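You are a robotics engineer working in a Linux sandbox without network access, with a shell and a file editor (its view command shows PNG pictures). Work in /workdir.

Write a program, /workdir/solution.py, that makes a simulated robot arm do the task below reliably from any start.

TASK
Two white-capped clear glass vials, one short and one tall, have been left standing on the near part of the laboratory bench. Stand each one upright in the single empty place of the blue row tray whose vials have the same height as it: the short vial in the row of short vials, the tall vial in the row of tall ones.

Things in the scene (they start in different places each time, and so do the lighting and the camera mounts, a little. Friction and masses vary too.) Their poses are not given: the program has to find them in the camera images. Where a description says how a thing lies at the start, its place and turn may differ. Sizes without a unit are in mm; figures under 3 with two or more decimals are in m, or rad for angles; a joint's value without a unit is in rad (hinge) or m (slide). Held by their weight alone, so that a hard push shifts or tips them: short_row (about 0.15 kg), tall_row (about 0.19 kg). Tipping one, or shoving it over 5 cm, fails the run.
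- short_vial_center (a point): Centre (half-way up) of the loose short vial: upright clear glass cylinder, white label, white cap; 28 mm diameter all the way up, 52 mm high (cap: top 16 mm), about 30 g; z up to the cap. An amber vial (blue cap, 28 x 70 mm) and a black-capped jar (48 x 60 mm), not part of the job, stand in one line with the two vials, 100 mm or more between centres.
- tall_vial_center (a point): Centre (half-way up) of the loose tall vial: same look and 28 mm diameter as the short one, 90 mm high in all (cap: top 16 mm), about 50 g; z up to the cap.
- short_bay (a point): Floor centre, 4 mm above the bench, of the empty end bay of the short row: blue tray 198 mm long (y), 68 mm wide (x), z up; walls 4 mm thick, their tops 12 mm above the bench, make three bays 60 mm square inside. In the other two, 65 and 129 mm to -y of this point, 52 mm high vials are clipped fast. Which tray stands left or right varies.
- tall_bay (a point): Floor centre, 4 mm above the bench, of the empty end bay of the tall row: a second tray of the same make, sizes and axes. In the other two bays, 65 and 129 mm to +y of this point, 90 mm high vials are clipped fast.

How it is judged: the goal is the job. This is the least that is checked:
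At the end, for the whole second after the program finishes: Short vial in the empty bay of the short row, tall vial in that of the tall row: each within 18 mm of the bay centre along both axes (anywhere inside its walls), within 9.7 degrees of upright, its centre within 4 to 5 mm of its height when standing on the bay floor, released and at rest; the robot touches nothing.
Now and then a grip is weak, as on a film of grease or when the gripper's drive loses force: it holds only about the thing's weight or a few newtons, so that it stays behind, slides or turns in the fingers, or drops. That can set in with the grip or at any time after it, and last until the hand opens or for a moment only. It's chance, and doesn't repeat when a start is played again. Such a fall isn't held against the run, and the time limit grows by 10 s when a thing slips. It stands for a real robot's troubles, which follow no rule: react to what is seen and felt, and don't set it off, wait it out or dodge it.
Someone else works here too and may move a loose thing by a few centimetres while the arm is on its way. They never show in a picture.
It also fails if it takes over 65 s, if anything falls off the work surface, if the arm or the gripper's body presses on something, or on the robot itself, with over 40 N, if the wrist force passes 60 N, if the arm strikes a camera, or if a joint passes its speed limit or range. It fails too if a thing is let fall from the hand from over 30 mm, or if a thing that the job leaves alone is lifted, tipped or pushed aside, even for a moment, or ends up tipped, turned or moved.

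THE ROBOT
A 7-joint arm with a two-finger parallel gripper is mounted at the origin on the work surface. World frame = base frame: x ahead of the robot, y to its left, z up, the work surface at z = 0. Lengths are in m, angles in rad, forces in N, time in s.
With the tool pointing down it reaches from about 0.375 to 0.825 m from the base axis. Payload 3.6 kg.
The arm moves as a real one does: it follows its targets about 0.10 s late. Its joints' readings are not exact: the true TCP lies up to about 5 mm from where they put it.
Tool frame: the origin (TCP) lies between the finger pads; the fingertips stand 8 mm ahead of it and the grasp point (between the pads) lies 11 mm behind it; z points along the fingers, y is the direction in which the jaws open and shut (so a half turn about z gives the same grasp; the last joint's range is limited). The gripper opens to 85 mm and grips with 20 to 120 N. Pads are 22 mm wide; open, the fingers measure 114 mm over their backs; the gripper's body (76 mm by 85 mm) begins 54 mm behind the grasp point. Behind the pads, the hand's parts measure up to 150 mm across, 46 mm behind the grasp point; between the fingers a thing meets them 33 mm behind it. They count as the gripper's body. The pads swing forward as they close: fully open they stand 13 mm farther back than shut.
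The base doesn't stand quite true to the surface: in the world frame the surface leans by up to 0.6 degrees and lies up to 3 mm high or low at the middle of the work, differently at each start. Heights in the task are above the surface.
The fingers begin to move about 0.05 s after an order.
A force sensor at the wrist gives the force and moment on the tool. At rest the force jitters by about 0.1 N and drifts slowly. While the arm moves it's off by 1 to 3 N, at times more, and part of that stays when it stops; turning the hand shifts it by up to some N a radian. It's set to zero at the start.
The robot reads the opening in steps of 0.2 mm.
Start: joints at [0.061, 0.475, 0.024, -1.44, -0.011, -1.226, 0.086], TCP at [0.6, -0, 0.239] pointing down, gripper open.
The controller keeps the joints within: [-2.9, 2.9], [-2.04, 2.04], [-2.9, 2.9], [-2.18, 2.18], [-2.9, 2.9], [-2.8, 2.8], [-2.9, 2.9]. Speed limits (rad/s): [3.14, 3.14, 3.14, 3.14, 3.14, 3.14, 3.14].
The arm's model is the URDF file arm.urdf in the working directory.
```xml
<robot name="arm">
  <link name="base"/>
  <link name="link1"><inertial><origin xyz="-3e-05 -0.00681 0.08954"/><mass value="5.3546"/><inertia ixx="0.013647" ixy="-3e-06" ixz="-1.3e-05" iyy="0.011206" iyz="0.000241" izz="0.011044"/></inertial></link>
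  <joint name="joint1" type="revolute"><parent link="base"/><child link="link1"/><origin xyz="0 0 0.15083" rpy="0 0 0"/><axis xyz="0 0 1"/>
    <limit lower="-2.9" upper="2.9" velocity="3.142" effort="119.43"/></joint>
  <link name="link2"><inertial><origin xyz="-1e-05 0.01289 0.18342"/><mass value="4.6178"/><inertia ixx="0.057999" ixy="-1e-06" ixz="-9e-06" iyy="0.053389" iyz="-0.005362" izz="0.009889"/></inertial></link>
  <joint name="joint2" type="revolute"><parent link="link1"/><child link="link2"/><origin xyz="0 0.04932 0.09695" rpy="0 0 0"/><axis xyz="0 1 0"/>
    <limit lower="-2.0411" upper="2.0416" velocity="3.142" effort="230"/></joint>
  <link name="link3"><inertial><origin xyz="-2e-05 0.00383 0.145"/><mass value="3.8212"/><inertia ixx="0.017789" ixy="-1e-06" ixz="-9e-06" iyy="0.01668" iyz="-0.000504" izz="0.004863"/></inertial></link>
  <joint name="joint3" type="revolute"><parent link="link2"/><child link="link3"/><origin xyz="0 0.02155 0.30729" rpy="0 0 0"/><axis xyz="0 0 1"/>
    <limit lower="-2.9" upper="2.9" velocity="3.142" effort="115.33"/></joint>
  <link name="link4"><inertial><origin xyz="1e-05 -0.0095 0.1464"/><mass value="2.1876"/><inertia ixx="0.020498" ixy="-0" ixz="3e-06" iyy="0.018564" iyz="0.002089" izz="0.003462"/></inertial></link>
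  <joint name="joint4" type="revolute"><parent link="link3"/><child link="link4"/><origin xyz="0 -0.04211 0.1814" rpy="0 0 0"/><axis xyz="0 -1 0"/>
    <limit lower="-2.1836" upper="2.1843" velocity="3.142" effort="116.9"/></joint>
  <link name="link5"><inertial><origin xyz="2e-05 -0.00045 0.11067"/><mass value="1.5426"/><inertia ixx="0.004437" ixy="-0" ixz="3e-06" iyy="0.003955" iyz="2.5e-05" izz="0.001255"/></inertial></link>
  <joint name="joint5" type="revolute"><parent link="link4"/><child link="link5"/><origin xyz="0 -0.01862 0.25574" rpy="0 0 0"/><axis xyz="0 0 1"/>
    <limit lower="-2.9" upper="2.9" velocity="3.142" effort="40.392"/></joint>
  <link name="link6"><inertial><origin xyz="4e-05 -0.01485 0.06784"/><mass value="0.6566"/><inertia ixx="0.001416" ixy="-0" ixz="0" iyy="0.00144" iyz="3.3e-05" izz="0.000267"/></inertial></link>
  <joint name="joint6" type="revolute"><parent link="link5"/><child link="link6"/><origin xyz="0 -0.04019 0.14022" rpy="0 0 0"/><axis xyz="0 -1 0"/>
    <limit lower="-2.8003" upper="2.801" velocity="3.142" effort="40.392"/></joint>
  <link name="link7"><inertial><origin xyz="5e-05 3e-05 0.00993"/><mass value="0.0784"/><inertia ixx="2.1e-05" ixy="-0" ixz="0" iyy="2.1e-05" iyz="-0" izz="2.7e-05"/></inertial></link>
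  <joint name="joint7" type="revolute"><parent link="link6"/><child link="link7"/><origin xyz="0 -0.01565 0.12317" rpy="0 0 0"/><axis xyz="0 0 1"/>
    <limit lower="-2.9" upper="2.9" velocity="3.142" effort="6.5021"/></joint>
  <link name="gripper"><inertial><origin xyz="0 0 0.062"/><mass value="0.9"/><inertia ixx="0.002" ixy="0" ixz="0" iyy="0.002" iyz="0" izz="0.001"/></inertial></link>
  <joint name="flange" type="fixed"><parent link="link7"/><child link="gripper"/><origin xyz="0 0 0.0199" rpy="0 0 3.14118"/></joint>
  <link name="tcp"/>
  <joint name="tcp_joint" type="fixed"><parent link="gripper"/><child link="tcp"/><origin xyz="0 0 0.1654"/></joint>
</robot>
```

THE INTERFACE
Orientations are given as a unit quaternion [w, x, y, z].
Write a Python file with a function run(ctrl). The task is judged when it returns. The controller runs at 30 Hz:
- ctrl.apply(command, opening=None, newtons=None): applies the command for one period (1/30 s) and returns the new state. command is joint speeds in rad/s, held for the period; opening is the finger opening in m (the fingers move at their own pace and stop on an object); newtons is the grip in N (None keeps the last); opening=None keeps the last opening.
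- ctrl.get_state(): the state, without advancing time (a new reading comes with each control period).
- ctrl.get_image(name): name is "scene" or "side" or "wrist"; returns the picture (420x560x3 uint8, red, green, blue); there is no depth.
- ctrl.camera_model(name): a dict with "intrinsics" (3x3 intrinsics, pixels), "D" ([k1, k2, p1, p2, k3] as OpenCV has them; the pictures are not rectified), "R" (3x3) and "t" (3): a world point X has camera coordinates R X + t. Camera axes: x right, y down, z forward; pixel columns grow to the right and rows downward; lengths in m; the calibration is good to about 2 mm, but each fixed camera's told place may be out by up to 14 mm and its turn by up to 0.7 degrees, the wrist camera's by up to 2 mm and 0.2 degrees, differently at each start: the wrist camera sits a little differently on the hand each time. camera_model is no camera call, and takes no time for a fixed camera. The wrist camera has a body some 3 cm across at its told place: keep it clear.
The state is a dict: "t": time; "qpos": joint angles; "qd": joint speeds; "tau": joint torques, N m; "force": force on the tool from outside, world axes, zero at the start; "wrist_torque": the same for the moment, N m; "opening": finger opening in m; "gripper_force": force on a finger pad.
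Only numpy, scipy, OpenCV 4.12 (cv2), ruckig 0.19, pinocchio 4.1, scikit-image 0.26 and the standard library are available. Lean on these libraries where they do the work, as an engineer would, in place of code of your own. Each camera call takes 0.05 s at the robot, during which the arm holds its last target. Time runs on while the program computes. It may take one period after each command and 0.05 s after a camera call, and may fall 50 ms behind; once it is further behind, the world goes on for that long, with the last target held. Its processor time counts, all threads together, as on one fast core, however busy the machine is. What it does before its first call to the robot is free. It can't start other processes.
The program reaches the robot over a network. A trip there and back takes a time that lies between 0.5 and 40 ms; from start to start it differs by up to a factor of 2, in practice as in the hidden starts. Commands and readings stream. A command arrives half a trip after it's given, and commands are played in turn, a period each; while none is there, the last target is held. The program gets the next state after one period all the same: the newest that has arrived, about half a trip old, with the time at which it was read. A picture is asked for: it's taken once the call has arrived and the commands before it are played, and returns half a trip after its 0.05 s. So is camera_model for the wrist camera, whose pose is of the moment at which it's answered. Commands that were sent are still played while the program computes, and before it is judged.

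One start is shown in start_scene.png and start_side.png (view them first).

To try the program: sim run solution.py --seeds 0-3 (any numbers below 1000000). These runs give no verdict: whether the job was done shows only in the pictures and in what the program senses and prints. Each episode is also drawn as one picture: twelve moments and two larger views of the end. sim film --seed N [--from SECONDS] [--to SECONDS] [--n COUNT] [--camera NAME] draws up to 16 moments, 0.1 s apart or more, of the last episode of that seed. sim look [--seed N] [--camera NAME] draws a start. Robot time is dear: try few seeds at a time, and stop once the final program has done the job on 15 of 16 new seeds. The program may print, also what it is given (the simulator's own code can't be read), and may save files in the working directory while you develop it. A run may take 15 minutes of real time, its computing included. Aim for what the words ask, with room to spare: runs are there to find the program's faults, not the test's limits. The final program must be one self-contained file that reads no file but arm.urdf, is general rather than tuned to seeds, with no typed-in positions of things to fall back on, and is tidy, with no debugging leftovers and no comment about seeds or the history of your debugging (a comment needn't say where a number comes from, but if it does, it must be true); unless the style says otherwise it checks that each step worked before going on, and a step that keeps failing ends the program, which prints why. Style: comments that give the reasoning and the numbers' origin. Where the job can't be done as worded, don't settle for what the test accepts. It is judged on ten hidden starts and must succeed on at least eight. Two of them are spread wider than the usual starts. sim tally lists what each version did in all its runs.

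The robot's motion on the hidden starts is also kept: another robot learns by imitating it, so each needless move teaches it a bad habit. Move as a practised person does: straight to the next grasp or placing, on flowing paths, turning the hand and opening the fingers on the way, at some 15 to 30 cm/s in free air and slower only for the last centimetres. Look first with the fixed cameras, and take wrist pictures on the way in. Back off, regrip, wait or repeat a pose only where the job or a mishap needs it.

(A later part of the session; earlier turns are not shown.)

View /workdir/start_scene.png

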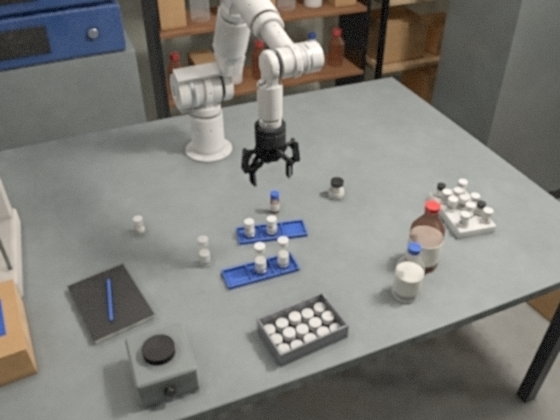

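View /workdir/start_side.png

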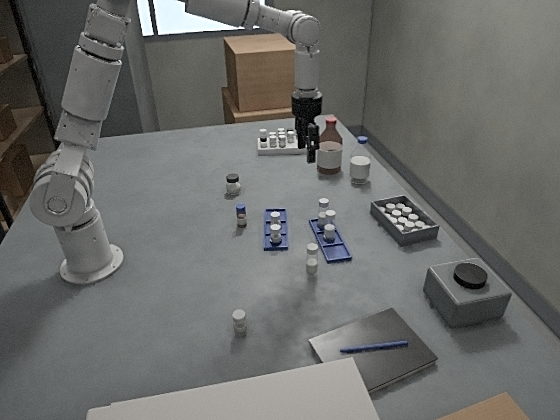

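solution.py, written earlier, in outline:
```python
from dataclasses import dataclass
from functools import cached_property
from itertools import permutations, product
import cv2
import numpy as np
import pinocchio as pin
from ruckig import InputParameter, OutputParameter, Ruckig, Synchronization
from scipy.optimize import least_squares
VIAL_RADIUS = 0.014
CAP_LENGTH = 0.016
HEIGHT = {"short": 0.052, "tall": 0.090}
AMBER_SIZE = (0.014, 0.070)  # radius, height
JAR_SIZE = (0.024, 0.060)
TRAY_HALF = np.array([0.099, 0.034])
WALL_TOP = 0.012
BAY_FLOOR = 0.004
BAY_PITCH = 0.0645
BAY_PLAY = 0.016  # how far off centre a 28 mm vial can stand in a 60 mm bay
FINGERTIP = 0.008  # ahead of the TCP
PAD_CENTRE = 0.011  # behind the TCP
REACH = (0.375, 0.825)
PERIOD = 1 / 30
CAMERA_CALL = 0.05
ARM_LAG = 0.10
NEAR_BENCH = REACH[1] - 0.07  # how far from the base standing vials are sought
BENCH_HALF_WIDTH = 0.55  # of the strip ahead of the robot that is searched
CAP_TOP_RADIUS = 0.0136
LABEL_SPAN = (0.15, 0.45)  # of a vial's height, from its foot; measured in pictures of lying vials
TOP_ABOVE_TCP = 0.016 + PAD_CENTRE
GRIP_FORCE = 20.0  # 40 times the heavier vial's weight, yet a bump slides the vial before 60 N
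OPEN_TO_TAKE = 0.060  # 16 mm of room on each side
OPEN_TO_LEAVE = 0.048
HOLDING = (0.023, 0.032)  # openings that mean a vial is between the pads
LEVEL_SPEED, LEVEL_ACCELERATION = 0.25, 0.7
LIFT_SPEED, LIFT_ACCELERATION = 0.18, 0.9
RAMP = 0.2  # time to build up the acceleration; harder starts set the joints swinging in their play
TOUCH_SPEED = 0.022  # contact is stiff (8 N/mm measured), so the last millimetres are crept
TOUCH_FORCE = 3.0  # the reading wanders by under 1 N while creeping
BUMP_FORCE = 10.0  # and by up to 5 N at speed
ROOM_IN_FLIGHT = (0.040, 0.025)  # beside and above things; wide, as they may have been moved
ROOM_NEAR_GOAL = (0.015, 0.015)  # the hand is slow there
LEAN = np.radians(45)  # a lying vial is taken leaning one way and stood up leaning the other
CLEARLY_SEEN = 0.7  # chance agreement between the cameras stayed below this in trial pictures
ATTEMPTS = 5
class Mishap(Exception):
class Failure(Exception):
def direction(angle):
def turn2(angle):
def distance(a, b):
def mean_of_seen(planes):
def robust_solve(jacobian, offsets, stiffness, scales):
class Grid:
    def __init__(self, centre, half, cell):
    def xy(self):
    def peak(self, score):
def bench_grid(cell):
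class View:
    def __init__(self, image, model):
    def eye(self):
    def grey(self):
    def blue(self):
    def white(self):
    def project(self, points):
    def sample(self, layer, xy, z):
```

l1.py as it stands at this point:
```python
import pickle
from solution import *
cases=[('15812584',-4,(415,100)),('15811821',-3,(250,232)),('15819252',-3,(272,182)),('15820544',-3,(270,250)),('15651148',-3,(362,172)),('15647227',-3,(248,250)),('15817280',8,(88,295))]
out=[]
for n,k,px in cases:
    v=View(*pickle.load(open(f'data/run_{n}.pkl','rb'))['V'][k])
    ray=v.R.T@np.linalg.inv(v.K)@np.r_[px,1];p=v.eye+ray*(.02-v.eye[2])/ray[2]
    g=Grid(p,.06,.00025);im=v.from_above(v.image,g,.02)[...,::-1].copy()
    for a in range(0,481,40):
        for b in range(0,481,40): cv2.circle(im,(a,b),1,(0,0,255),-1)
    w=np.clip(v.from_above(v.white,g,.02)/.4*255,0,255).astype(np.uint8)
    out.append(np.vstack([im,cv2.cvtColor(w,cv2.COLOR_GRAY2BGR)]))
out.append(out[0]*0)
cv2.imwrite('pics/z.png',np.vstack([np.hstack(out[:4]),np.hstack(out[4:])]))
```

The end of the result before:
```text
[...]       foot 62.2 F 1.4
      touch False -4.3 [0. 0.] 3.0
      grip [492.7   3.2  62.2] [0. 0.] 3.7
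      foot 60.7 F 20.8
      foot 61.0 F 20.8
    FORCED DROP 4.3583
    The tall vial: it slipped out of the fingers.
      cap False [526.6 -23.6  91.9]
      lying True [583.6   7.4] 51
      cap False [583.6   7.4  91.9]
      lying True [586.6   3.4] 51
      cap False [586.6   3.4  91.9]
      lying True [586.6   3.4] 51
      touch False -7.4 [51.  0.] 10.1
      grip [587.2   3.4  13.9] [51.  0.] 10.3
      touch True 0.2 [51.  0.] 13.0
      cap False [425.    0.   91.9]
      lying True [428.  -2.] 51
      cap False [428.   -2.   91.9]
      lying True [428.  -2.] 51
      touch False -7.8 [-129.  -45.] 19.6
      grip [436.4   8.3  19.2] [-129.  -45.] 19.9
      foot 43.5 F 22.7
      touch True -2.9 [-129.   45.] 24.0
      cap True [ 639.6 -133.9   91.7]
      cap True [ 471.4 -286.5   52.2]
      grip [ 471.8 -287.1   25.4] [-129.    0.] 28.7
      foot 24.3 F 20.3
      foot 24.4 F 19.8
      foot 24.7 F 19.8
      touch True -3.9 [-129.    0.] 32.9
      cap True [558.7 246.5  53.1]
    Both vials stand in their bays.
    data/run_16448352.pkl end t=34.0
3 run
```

```bash
cd /workdir; sim film --seed 15 --from 5.5 --to 8 --n 8 --camera wrist; ls -t pics | head -3; python - <<'E'
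import pickle,cv2,numpy as np
V=pickle.load(open('/workdir/data/run_16407216.pkl','rb'))['V']
cv2.imwrite('/workdir/pics/z.png',np.vstack([np.hstack([v[0] for v in V[k:k+3]]) for k in(7,10,13)])[...,::-1])
E
cp pics/$(ls -t pics | grep film| head -1) pics/za.png
```

View /workdir/pics/za.png

View /workdir/pics/z.png

```text
picture: /workdir/pics/part_0_15.png
part_0_15.png
film_79_21.png
film_79_20.png
```

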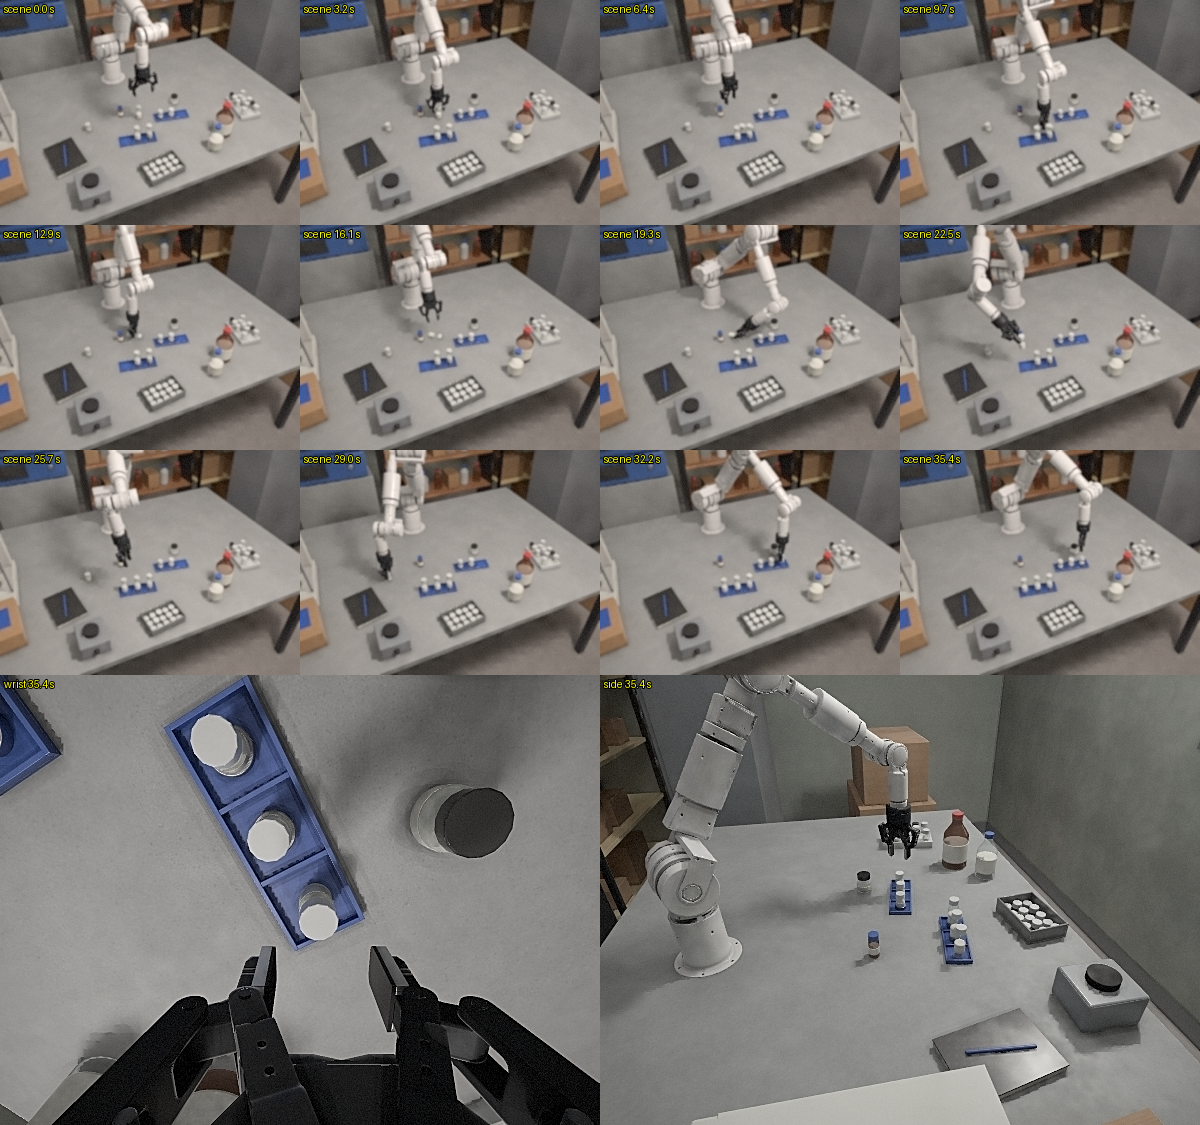

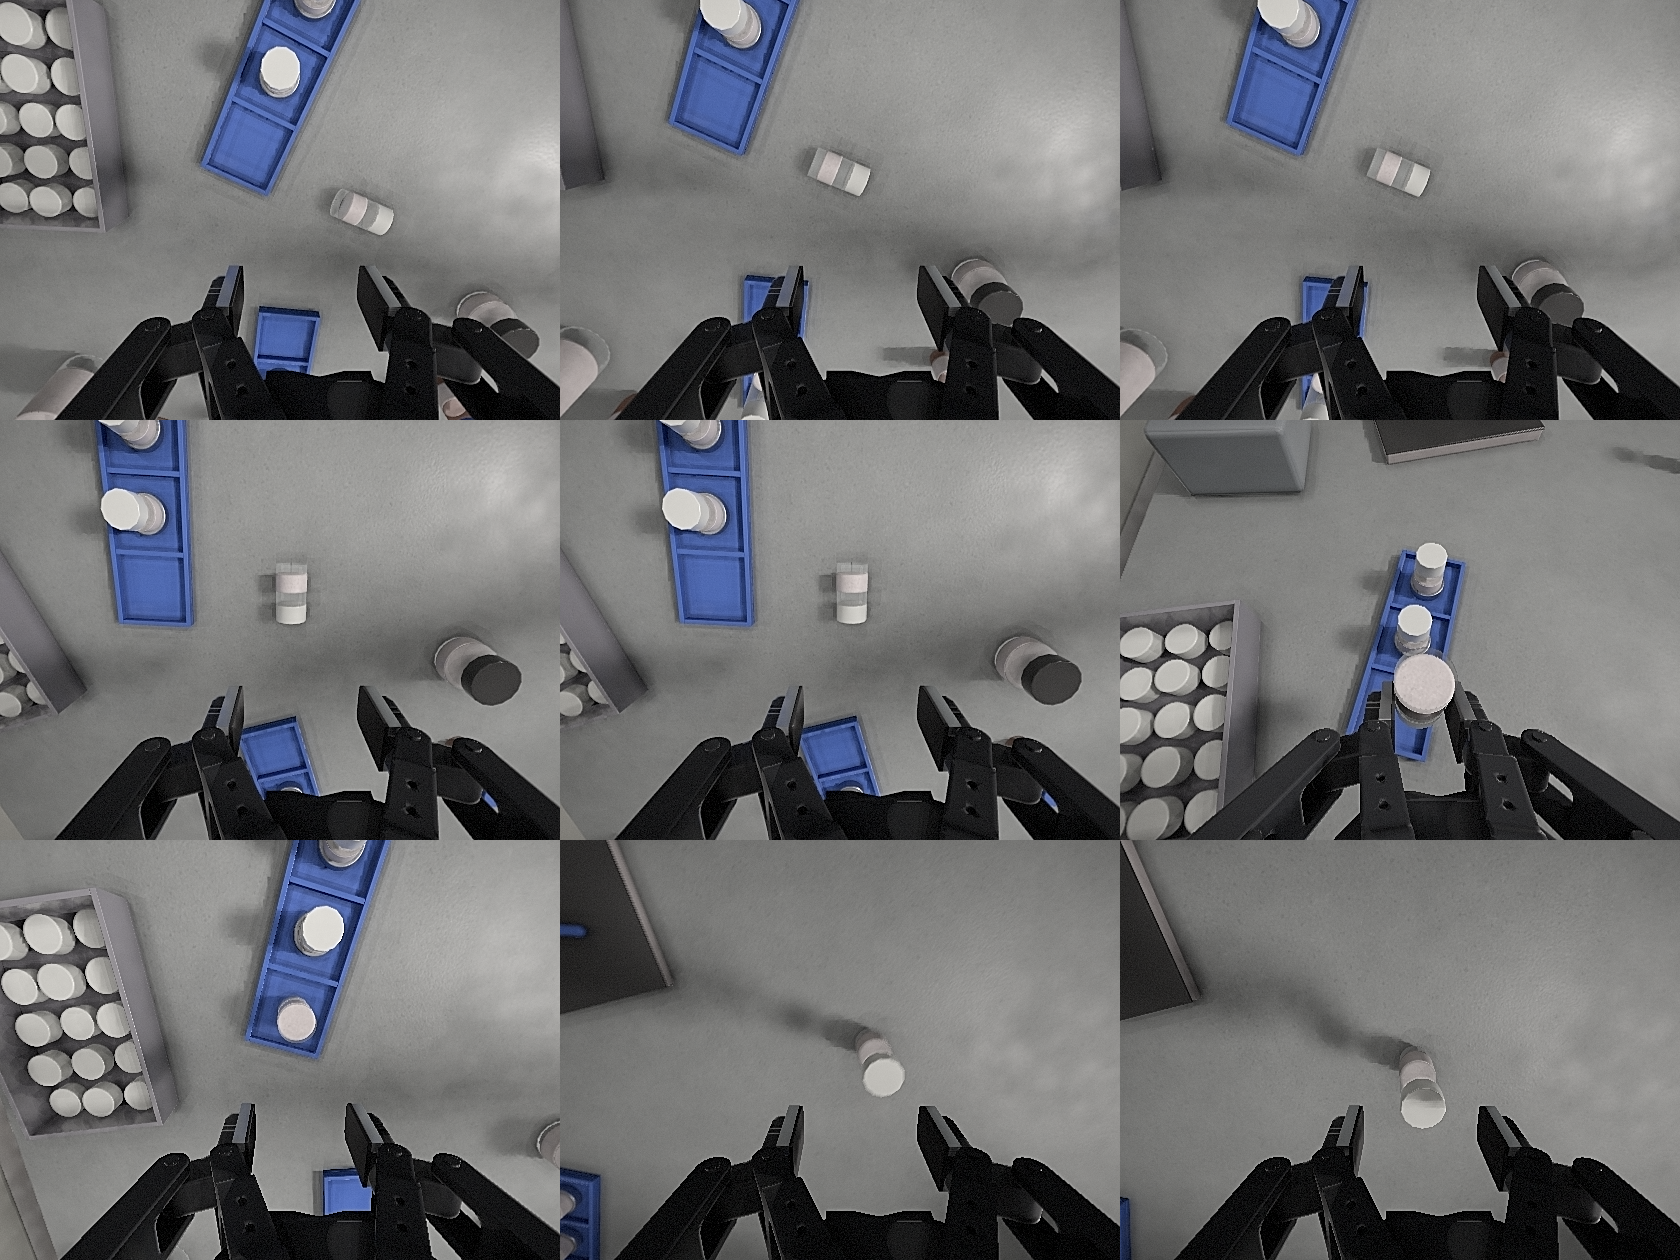

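```bash
cd /workdir; cat > l3.py <<'E'
import pickle,glob
from solution import *
S=[]
for n in ['15819252','15817280','16028321','16407216','16439012']:
    d=pickle.load(open(f'data/run_{n}.pkl','rb'))
    b=Bench.__new__(Bench);b.trays={k:Tray(*t) for k,t in d['trays'].items()};b.vials={}
    b.others=[Thing(x,*s) for x,s in zip(d['others'],(AMBER_SIZE,JAR_SIZE))]
    for k,x in enumerate(d['V']):
        v=View(*x)
        if v.K[0,0]>300 or v.R[2,2]>-.9: continue
        ray=v.R[2];p=v.eye-ray*v.eye[2]/ray[2]
        xy,a,s=find_lying(v,'short',p[:2],.14,b.obstacles())
        if s>.47: S.append((n,k,x,xy,a));print(n,k,round(s,2))
pickle.dump(S,open('data/lying.pkl','wb'))
out=[]
for n,k,x,xy,a in S:
    v=View(*x);g=Grid((.004,0),(.044,.028),.0002)
    im=np.nan_to_num(v.sample(v.image.astype(np.float32),xy+g.xy@turn2(a).T,.02));im=np.clip((im-np.median(im))*2+110,0,255).astype(np.uint8)[...,::-1].copy()
    cv2.putText(im,f'{len(out)} {n} {k}',(0,15),0,.5,(0,0,255));out.append(im)
out+=[out[0]*0]*(-len(out)%4)
cv2.imwrite('pics/z.png',np.vstack([np.hstack(out[i:i+4]) for i in range(0,len(out),4)]))
E
python l3.py
```

View /workdir/pics/z.png

View /workdir/pics/part_0_15.png

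```text
15819252 2 0.52
15819252 3 0.51
15819252 4 0.48
15819252 5 0.53
15819252 6 0.78
15819252 7 0.79
15817280 3 0.51
15817280 6 0.6
15817280 7 0.49
15817280 10 0.54
16028321 2 0.52
16028321 3 0.48
16028321 4 0.54
16028321 5 0.73
16028321 6 0.74
16028321 7 0.51
16028321 12 0.47
16028321 13 0.51
16028321 14 0.5
16407216 7 0.79
16407216 8 0.77
16407216 9 0.77
16407216 10 0.68
16407216 11 0.69
16407216 19 0.49
16439012 3 0.51
16439012 7 0.56
16439012 12 0.84
16439012 13 0.84
16439012 14 0.74
16439012 15 0.74
```

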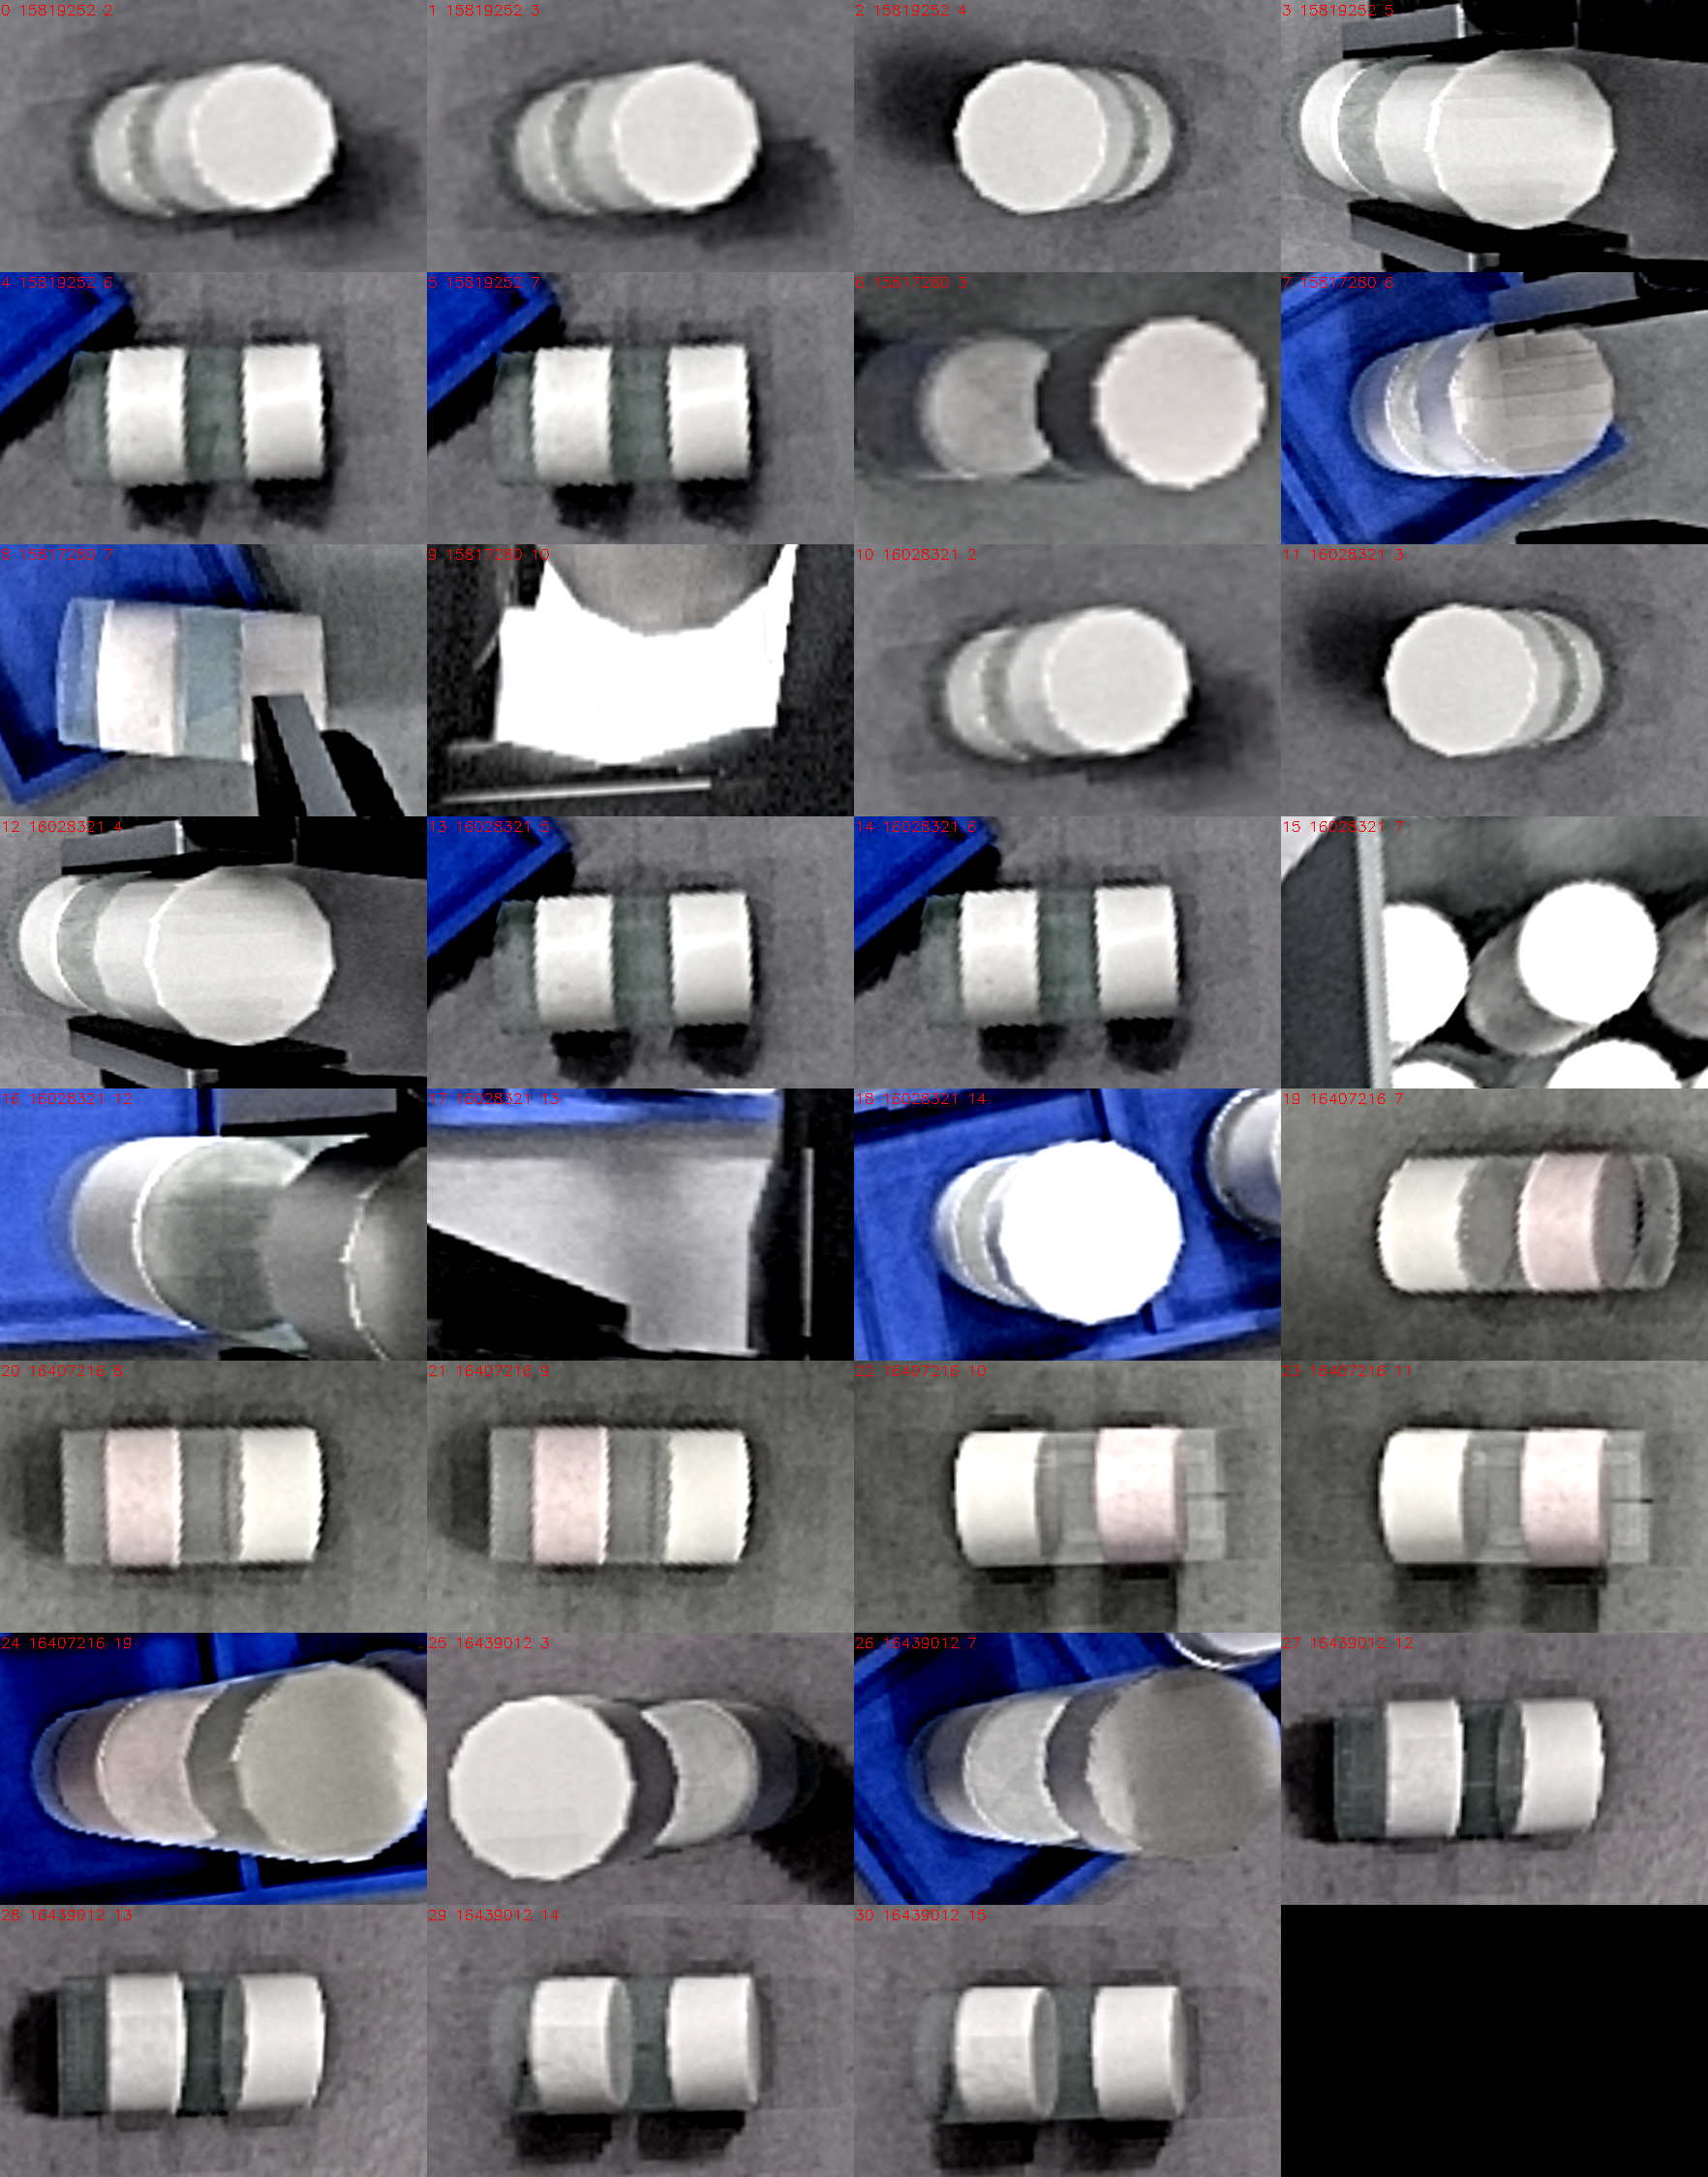

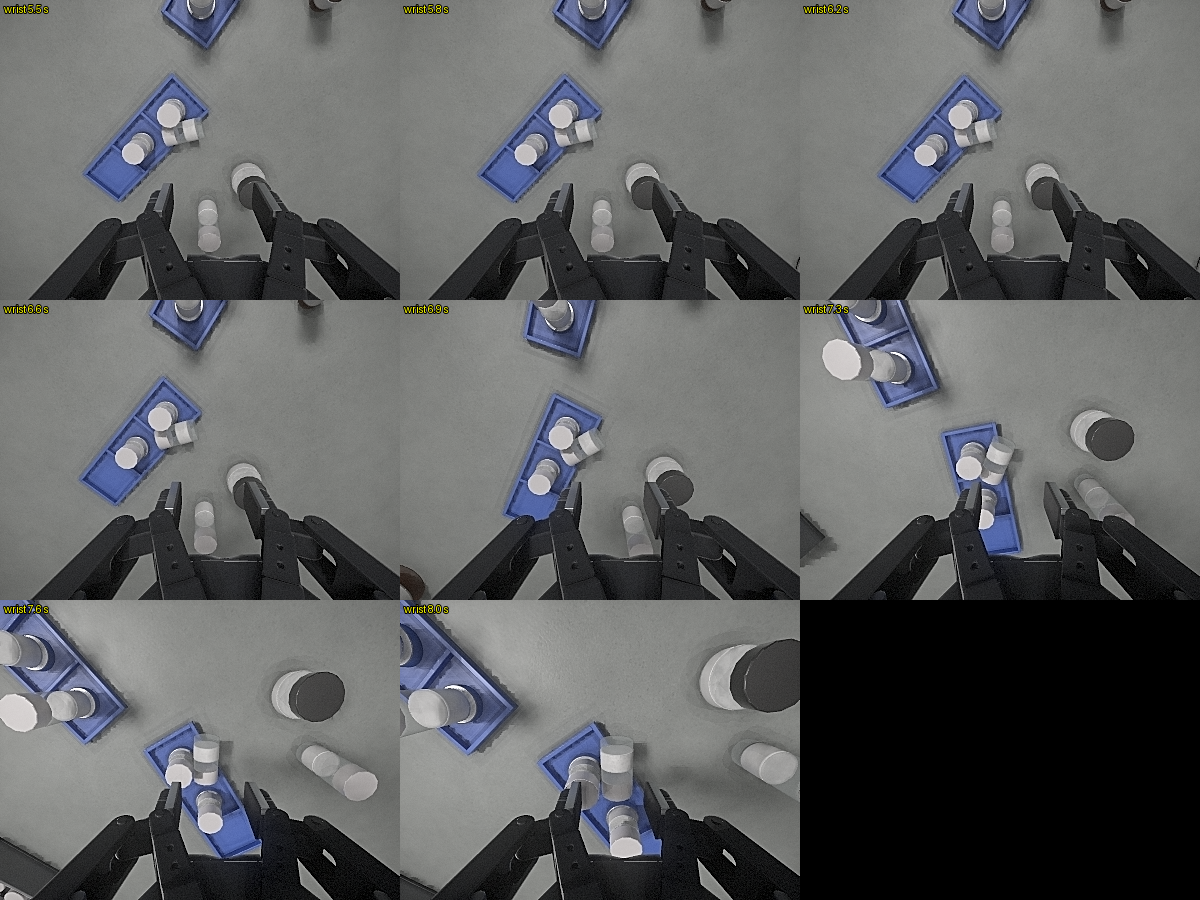

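```bash
cd /workdir; cat > l4.py <<'E'
import pickle,glob
from solution import *
np.set_printoptions(precision=1,suppress=True)
S=pickle.load(open('data/lying.pkl','rb'));L=.052
D=[]
for i in(4,5,8,13,14,19,20,21,22,23,27,28,29,30):
    n,k,x,xy,a=S[i]
    if i in(19,22,23): xy,a=xy+.15*L*direction(a),a+np.pi
    D.append((f'short {i}',View(*x),xy,a,L))
for n in['15812584','15811821','15820544','15651148','15647227','16046345','16044022','16409512','16442139','16448352']:
    d=pickle.load(open(f'data/run_{n}.pkl','rb'))
    b=Bench.__new__(Bench);b.trays={k:Tray(*t) for k,t in d['trays'].items()};b.vials={}
    b.others=[Thing(x,*s) for x,s in zip(d['others'],(AMBER_SIZE,JAR_SIZE))];last=np.zeros(2)
    for k,x in enumerate(d['V']):
        v=View(*x)
        if v.K[0,0]>300 or v.R[2,2]>-.9 or k<5: continue
        ray=v.R[2];p=v.eye-ray*v.eye[2]/ray[2]
        xy,a,s=find_lying(v,'tall',p[:2],.10,b.obstacles())
        if s>.62 and np.linalg.norm(xy-last)>.004: D.append((f'tall {n} {k}',v,xy,a,.09));last=xy
pickle.dump([(n,(v.image,dict(intrinsics=v.K,D=v.D,R=v.R,t=v.t)),xy,a,l) for n,v,xy,a,l in D],open('data/lying2.pkl','wb'))
E
python l4.py; cat > l5.py <<'E'
import pickle
from solution import *
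def cues(view,xy,angle,length,gap):
    grid=Grid((0,0),(length/2+.016,.022),.0005)
    rgb=np.nan_to_num(view.sample(view.image.astype(np.float32),xy+grid.xy@turn2(angle).T,LYING_PLANE))
    along,across=grid.xy[...,0]+length/2,np.abs(grid.xy[...,1])
    chroma=(rgb-rgb.mean(-1,keepdims=True))/(rgb.mean(-1,keepdims=True)+20)*150
    def tint(a,b):
        m=(along>a)&(along<b)
        return np.median(chroma[m&(across<.010)],0)-np.median(chroma[m&(across>.017)],0)
    g=tint(*gap);f=tint(.001,.15*length-.002)
    t=f@g/np.linalg.norm(g)
    grey=cv2.GaussianBlur(rgb,(0,0),1)
    def edge(p): # p: sample x profile x 3
        st=np.linalg.norm(p[:,4:]-p[:,:-4],axis=-1)
        return np.percentile(st,40,axis=0).max()
    cols=(along[0]>.001)&(along[0]<.15*length-.002);y=grid.xy[:,0,1]
    sides=[edge(grey[(s*y>.0105)&(s*y<.017)][:,cols].transpose(1,0,2)) for s in(-1,1)]
    end=edge(grey[np.abs(y)<.009][:,(along[0]>-.0035)&(along[0]<.003)])
    return np.array([t,np.linalg.norm(g),*sides,end])
np.set_printoptions(precision=1,suppress=True)
for n,x,xy,a,l in pickle.load(open('data/lying2.pkl','rb')):
    v=View(*x)
    A=cues(v,xy,a,l,(.45*l+.003,l-.019));B=cues(v,xy+.15*l*direction(a),a+np.pi,l,(.15*l+.019,.7*l-.003))
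    print(n.ljust(18),A,B,'tint %.1f edge %.1f'%(A[0]-B[0],np.log((A[2:]+1)/(B[2:]+1)).sum()))
E
python l5.py
```

```text
short 4            [-1.7  4.1 99.9 16.  35.2] [-0.1  4.1  6.6  7.9 14.4] tint -1.6 edge 4.1
short 5            [ -0.9   4.3 103.   19.7  26.3] [ 0.1  4.3 15.4  5.7 13.4] tint -1.1 edge 3.6
short 8            [ 26.6  14.8  25.6 117.4  69.3] [ 1.2 15.1 35.1  3.5  3.1] tint 25.4 edge 5.8
short 13           [-2.3  4.1 77.3 15.1 35.6] [-0.1  4.   8.6  6.  13.6] tint -2.2 edge 3.9
short 14           [ -2.5   4.3 117.6  16.2  31.2] [-0.2  4.3  8.4  6.1 10.4] tint -2.2 edge 4.4
short 19           [-0.   0.8 54.9 30.  34.2] [0.4 0.8 5.  4.8 6.6] tint -0.4 edge 5.5
short 20           [ 0.7  0.9 49.3 35.6 94.9] [-0.1  0.9  5.8  6.3 10. ] tint 0.8 edge 5.8
short 21           [ 0.7  0.8 59.4 30.6 96.3] [-0.1  0.8  4.4  5.4 11.2] tint 0.8 edge 6.1
short 22           [ 0.2  0.4 38.5 54.  30.1] [-0.1  0.4 12.3 11.1  3.8] tint 0.3 edge 4.5
short 23           [ 0.3  0.3 40.3 57.6 30.9] [-0.2  0.3 11.9 15.2  4.5] tint 0.4 edge 4.2
short 27           [ 4.3  4.9 10.5 59.3 16.7] [-0.   4.8  5.7  7.6  4.4] tint 4.3 edge 3.7
short 28           [ 4.4  5.1 17.7 38.  53.7] [-0.1  5.1  4.4  7.3  5.9] tint 4.4 edge 4.8
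short 29           [ 2.   3.8  9.  14.1 14.8] [ 0.   3.9 16.7 20.  23.8] tint 1.9 edge -1.4
short 30           [ 2.   3.6  8.4 17.6 14.3] [-0.1  3.7 15.1 20.5 21.1] tint 2.1 edge -1.0
tall 15811821 6    [ 6.   5.6 42.5 11.5 23.6] [-0.3  5.5 30.9  3.1  4.5] tint 6.3 edge 2.9
tall 15651148 13   [ 2.1  3.1 23.4 17.9 13.1] [ 0.   3.1  3.5  3.7 12.1] tint 2.1 edge 3.2
tall 15647227 5    [-1.7  1.8  2.5 23.2  4.6] [-0.6  1.7 14.   5.9 16.1] tint -1.1 edge -1.3
tall 15647227 11   [ 1.3  3.6 18.2 18.  22.9] [  0.3   3.6   4.5 107.9  11.7] tint 1.0 edge 0.1
tall 16046345 15   [ 3.4  5.5 10.1 20.4 14.1] [-0.2  5.5 34.   3.5 11.8] tint 3.6 edge 0.6
tall 16046345 17   [ 2.4  5.4 20.8 18.7 13.7] [-0.1  5.4 14.9 12.1 12.4] tint 2.5 edge 0.8
tall 16046345 25   [ -1.6  27.4  14.6   5.  139.3] [ 0.1 27.3  2.8  3.5  4.6] tint -1.7 edge 4.9
tall 16044022 9    [ 1.3  1.1 15.9 52.5 18.9] [0.1 1.1 3.2 3.5 4.7] tint 1.2 edge 5.1
tall 16044022 10   [ 1.4  1.2 16.4 40.5 20.5] [0.  1.2 2.  3.6 2.7] tint 1.4 edge 5.7
tall 16044022 19   [24.9 25.1  4.5 19.4 31.3] [-0.  22.7  4.9  3.   2.6] tint 24.9 edge 3.7
tall 16409512 7    [ 2.5  3.  15.2  6.9 52.6] [-0.2  3.   2.9  5.9  5.4] tint 2.7 edge 3.7
tall 16409512 8    [ 2.2  3.  16.3 12.9 21.6] [-0.2  3.   3.5  2.7  4.5] tint 2.4 edge 4.1
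tall 16409512 12   [ 2.9  3.9 23.  22.1 22.9] [-0.2  3.9 30.5  8.3 27.4] tint 3.1 edge 0.5
tall 16442139 12   [ 2.4  3.  15.1 11.  12.1] [-0.   3.   4.4  4.7  2.2] tint 2.4 edge 3.3
tall 16442139 14   [ 2.8  3.3 15.1 25.2 23.8] [-0.   3.3  6.4  8.1  5. ] tint 2.8 edge 3.3
tall 16448352 9    [ 2.3  2.8 19.8 26.9 10. ] [-0.2  2.8  3.3  8.3  9.7] tint 2.5 edge 2.7
tall 16448352 11   [ 2.3  2.7 19.4 32.   9. ] [0.2 2.7 7.5 9.7 9.4] tint 2.2 edge 2.0
```

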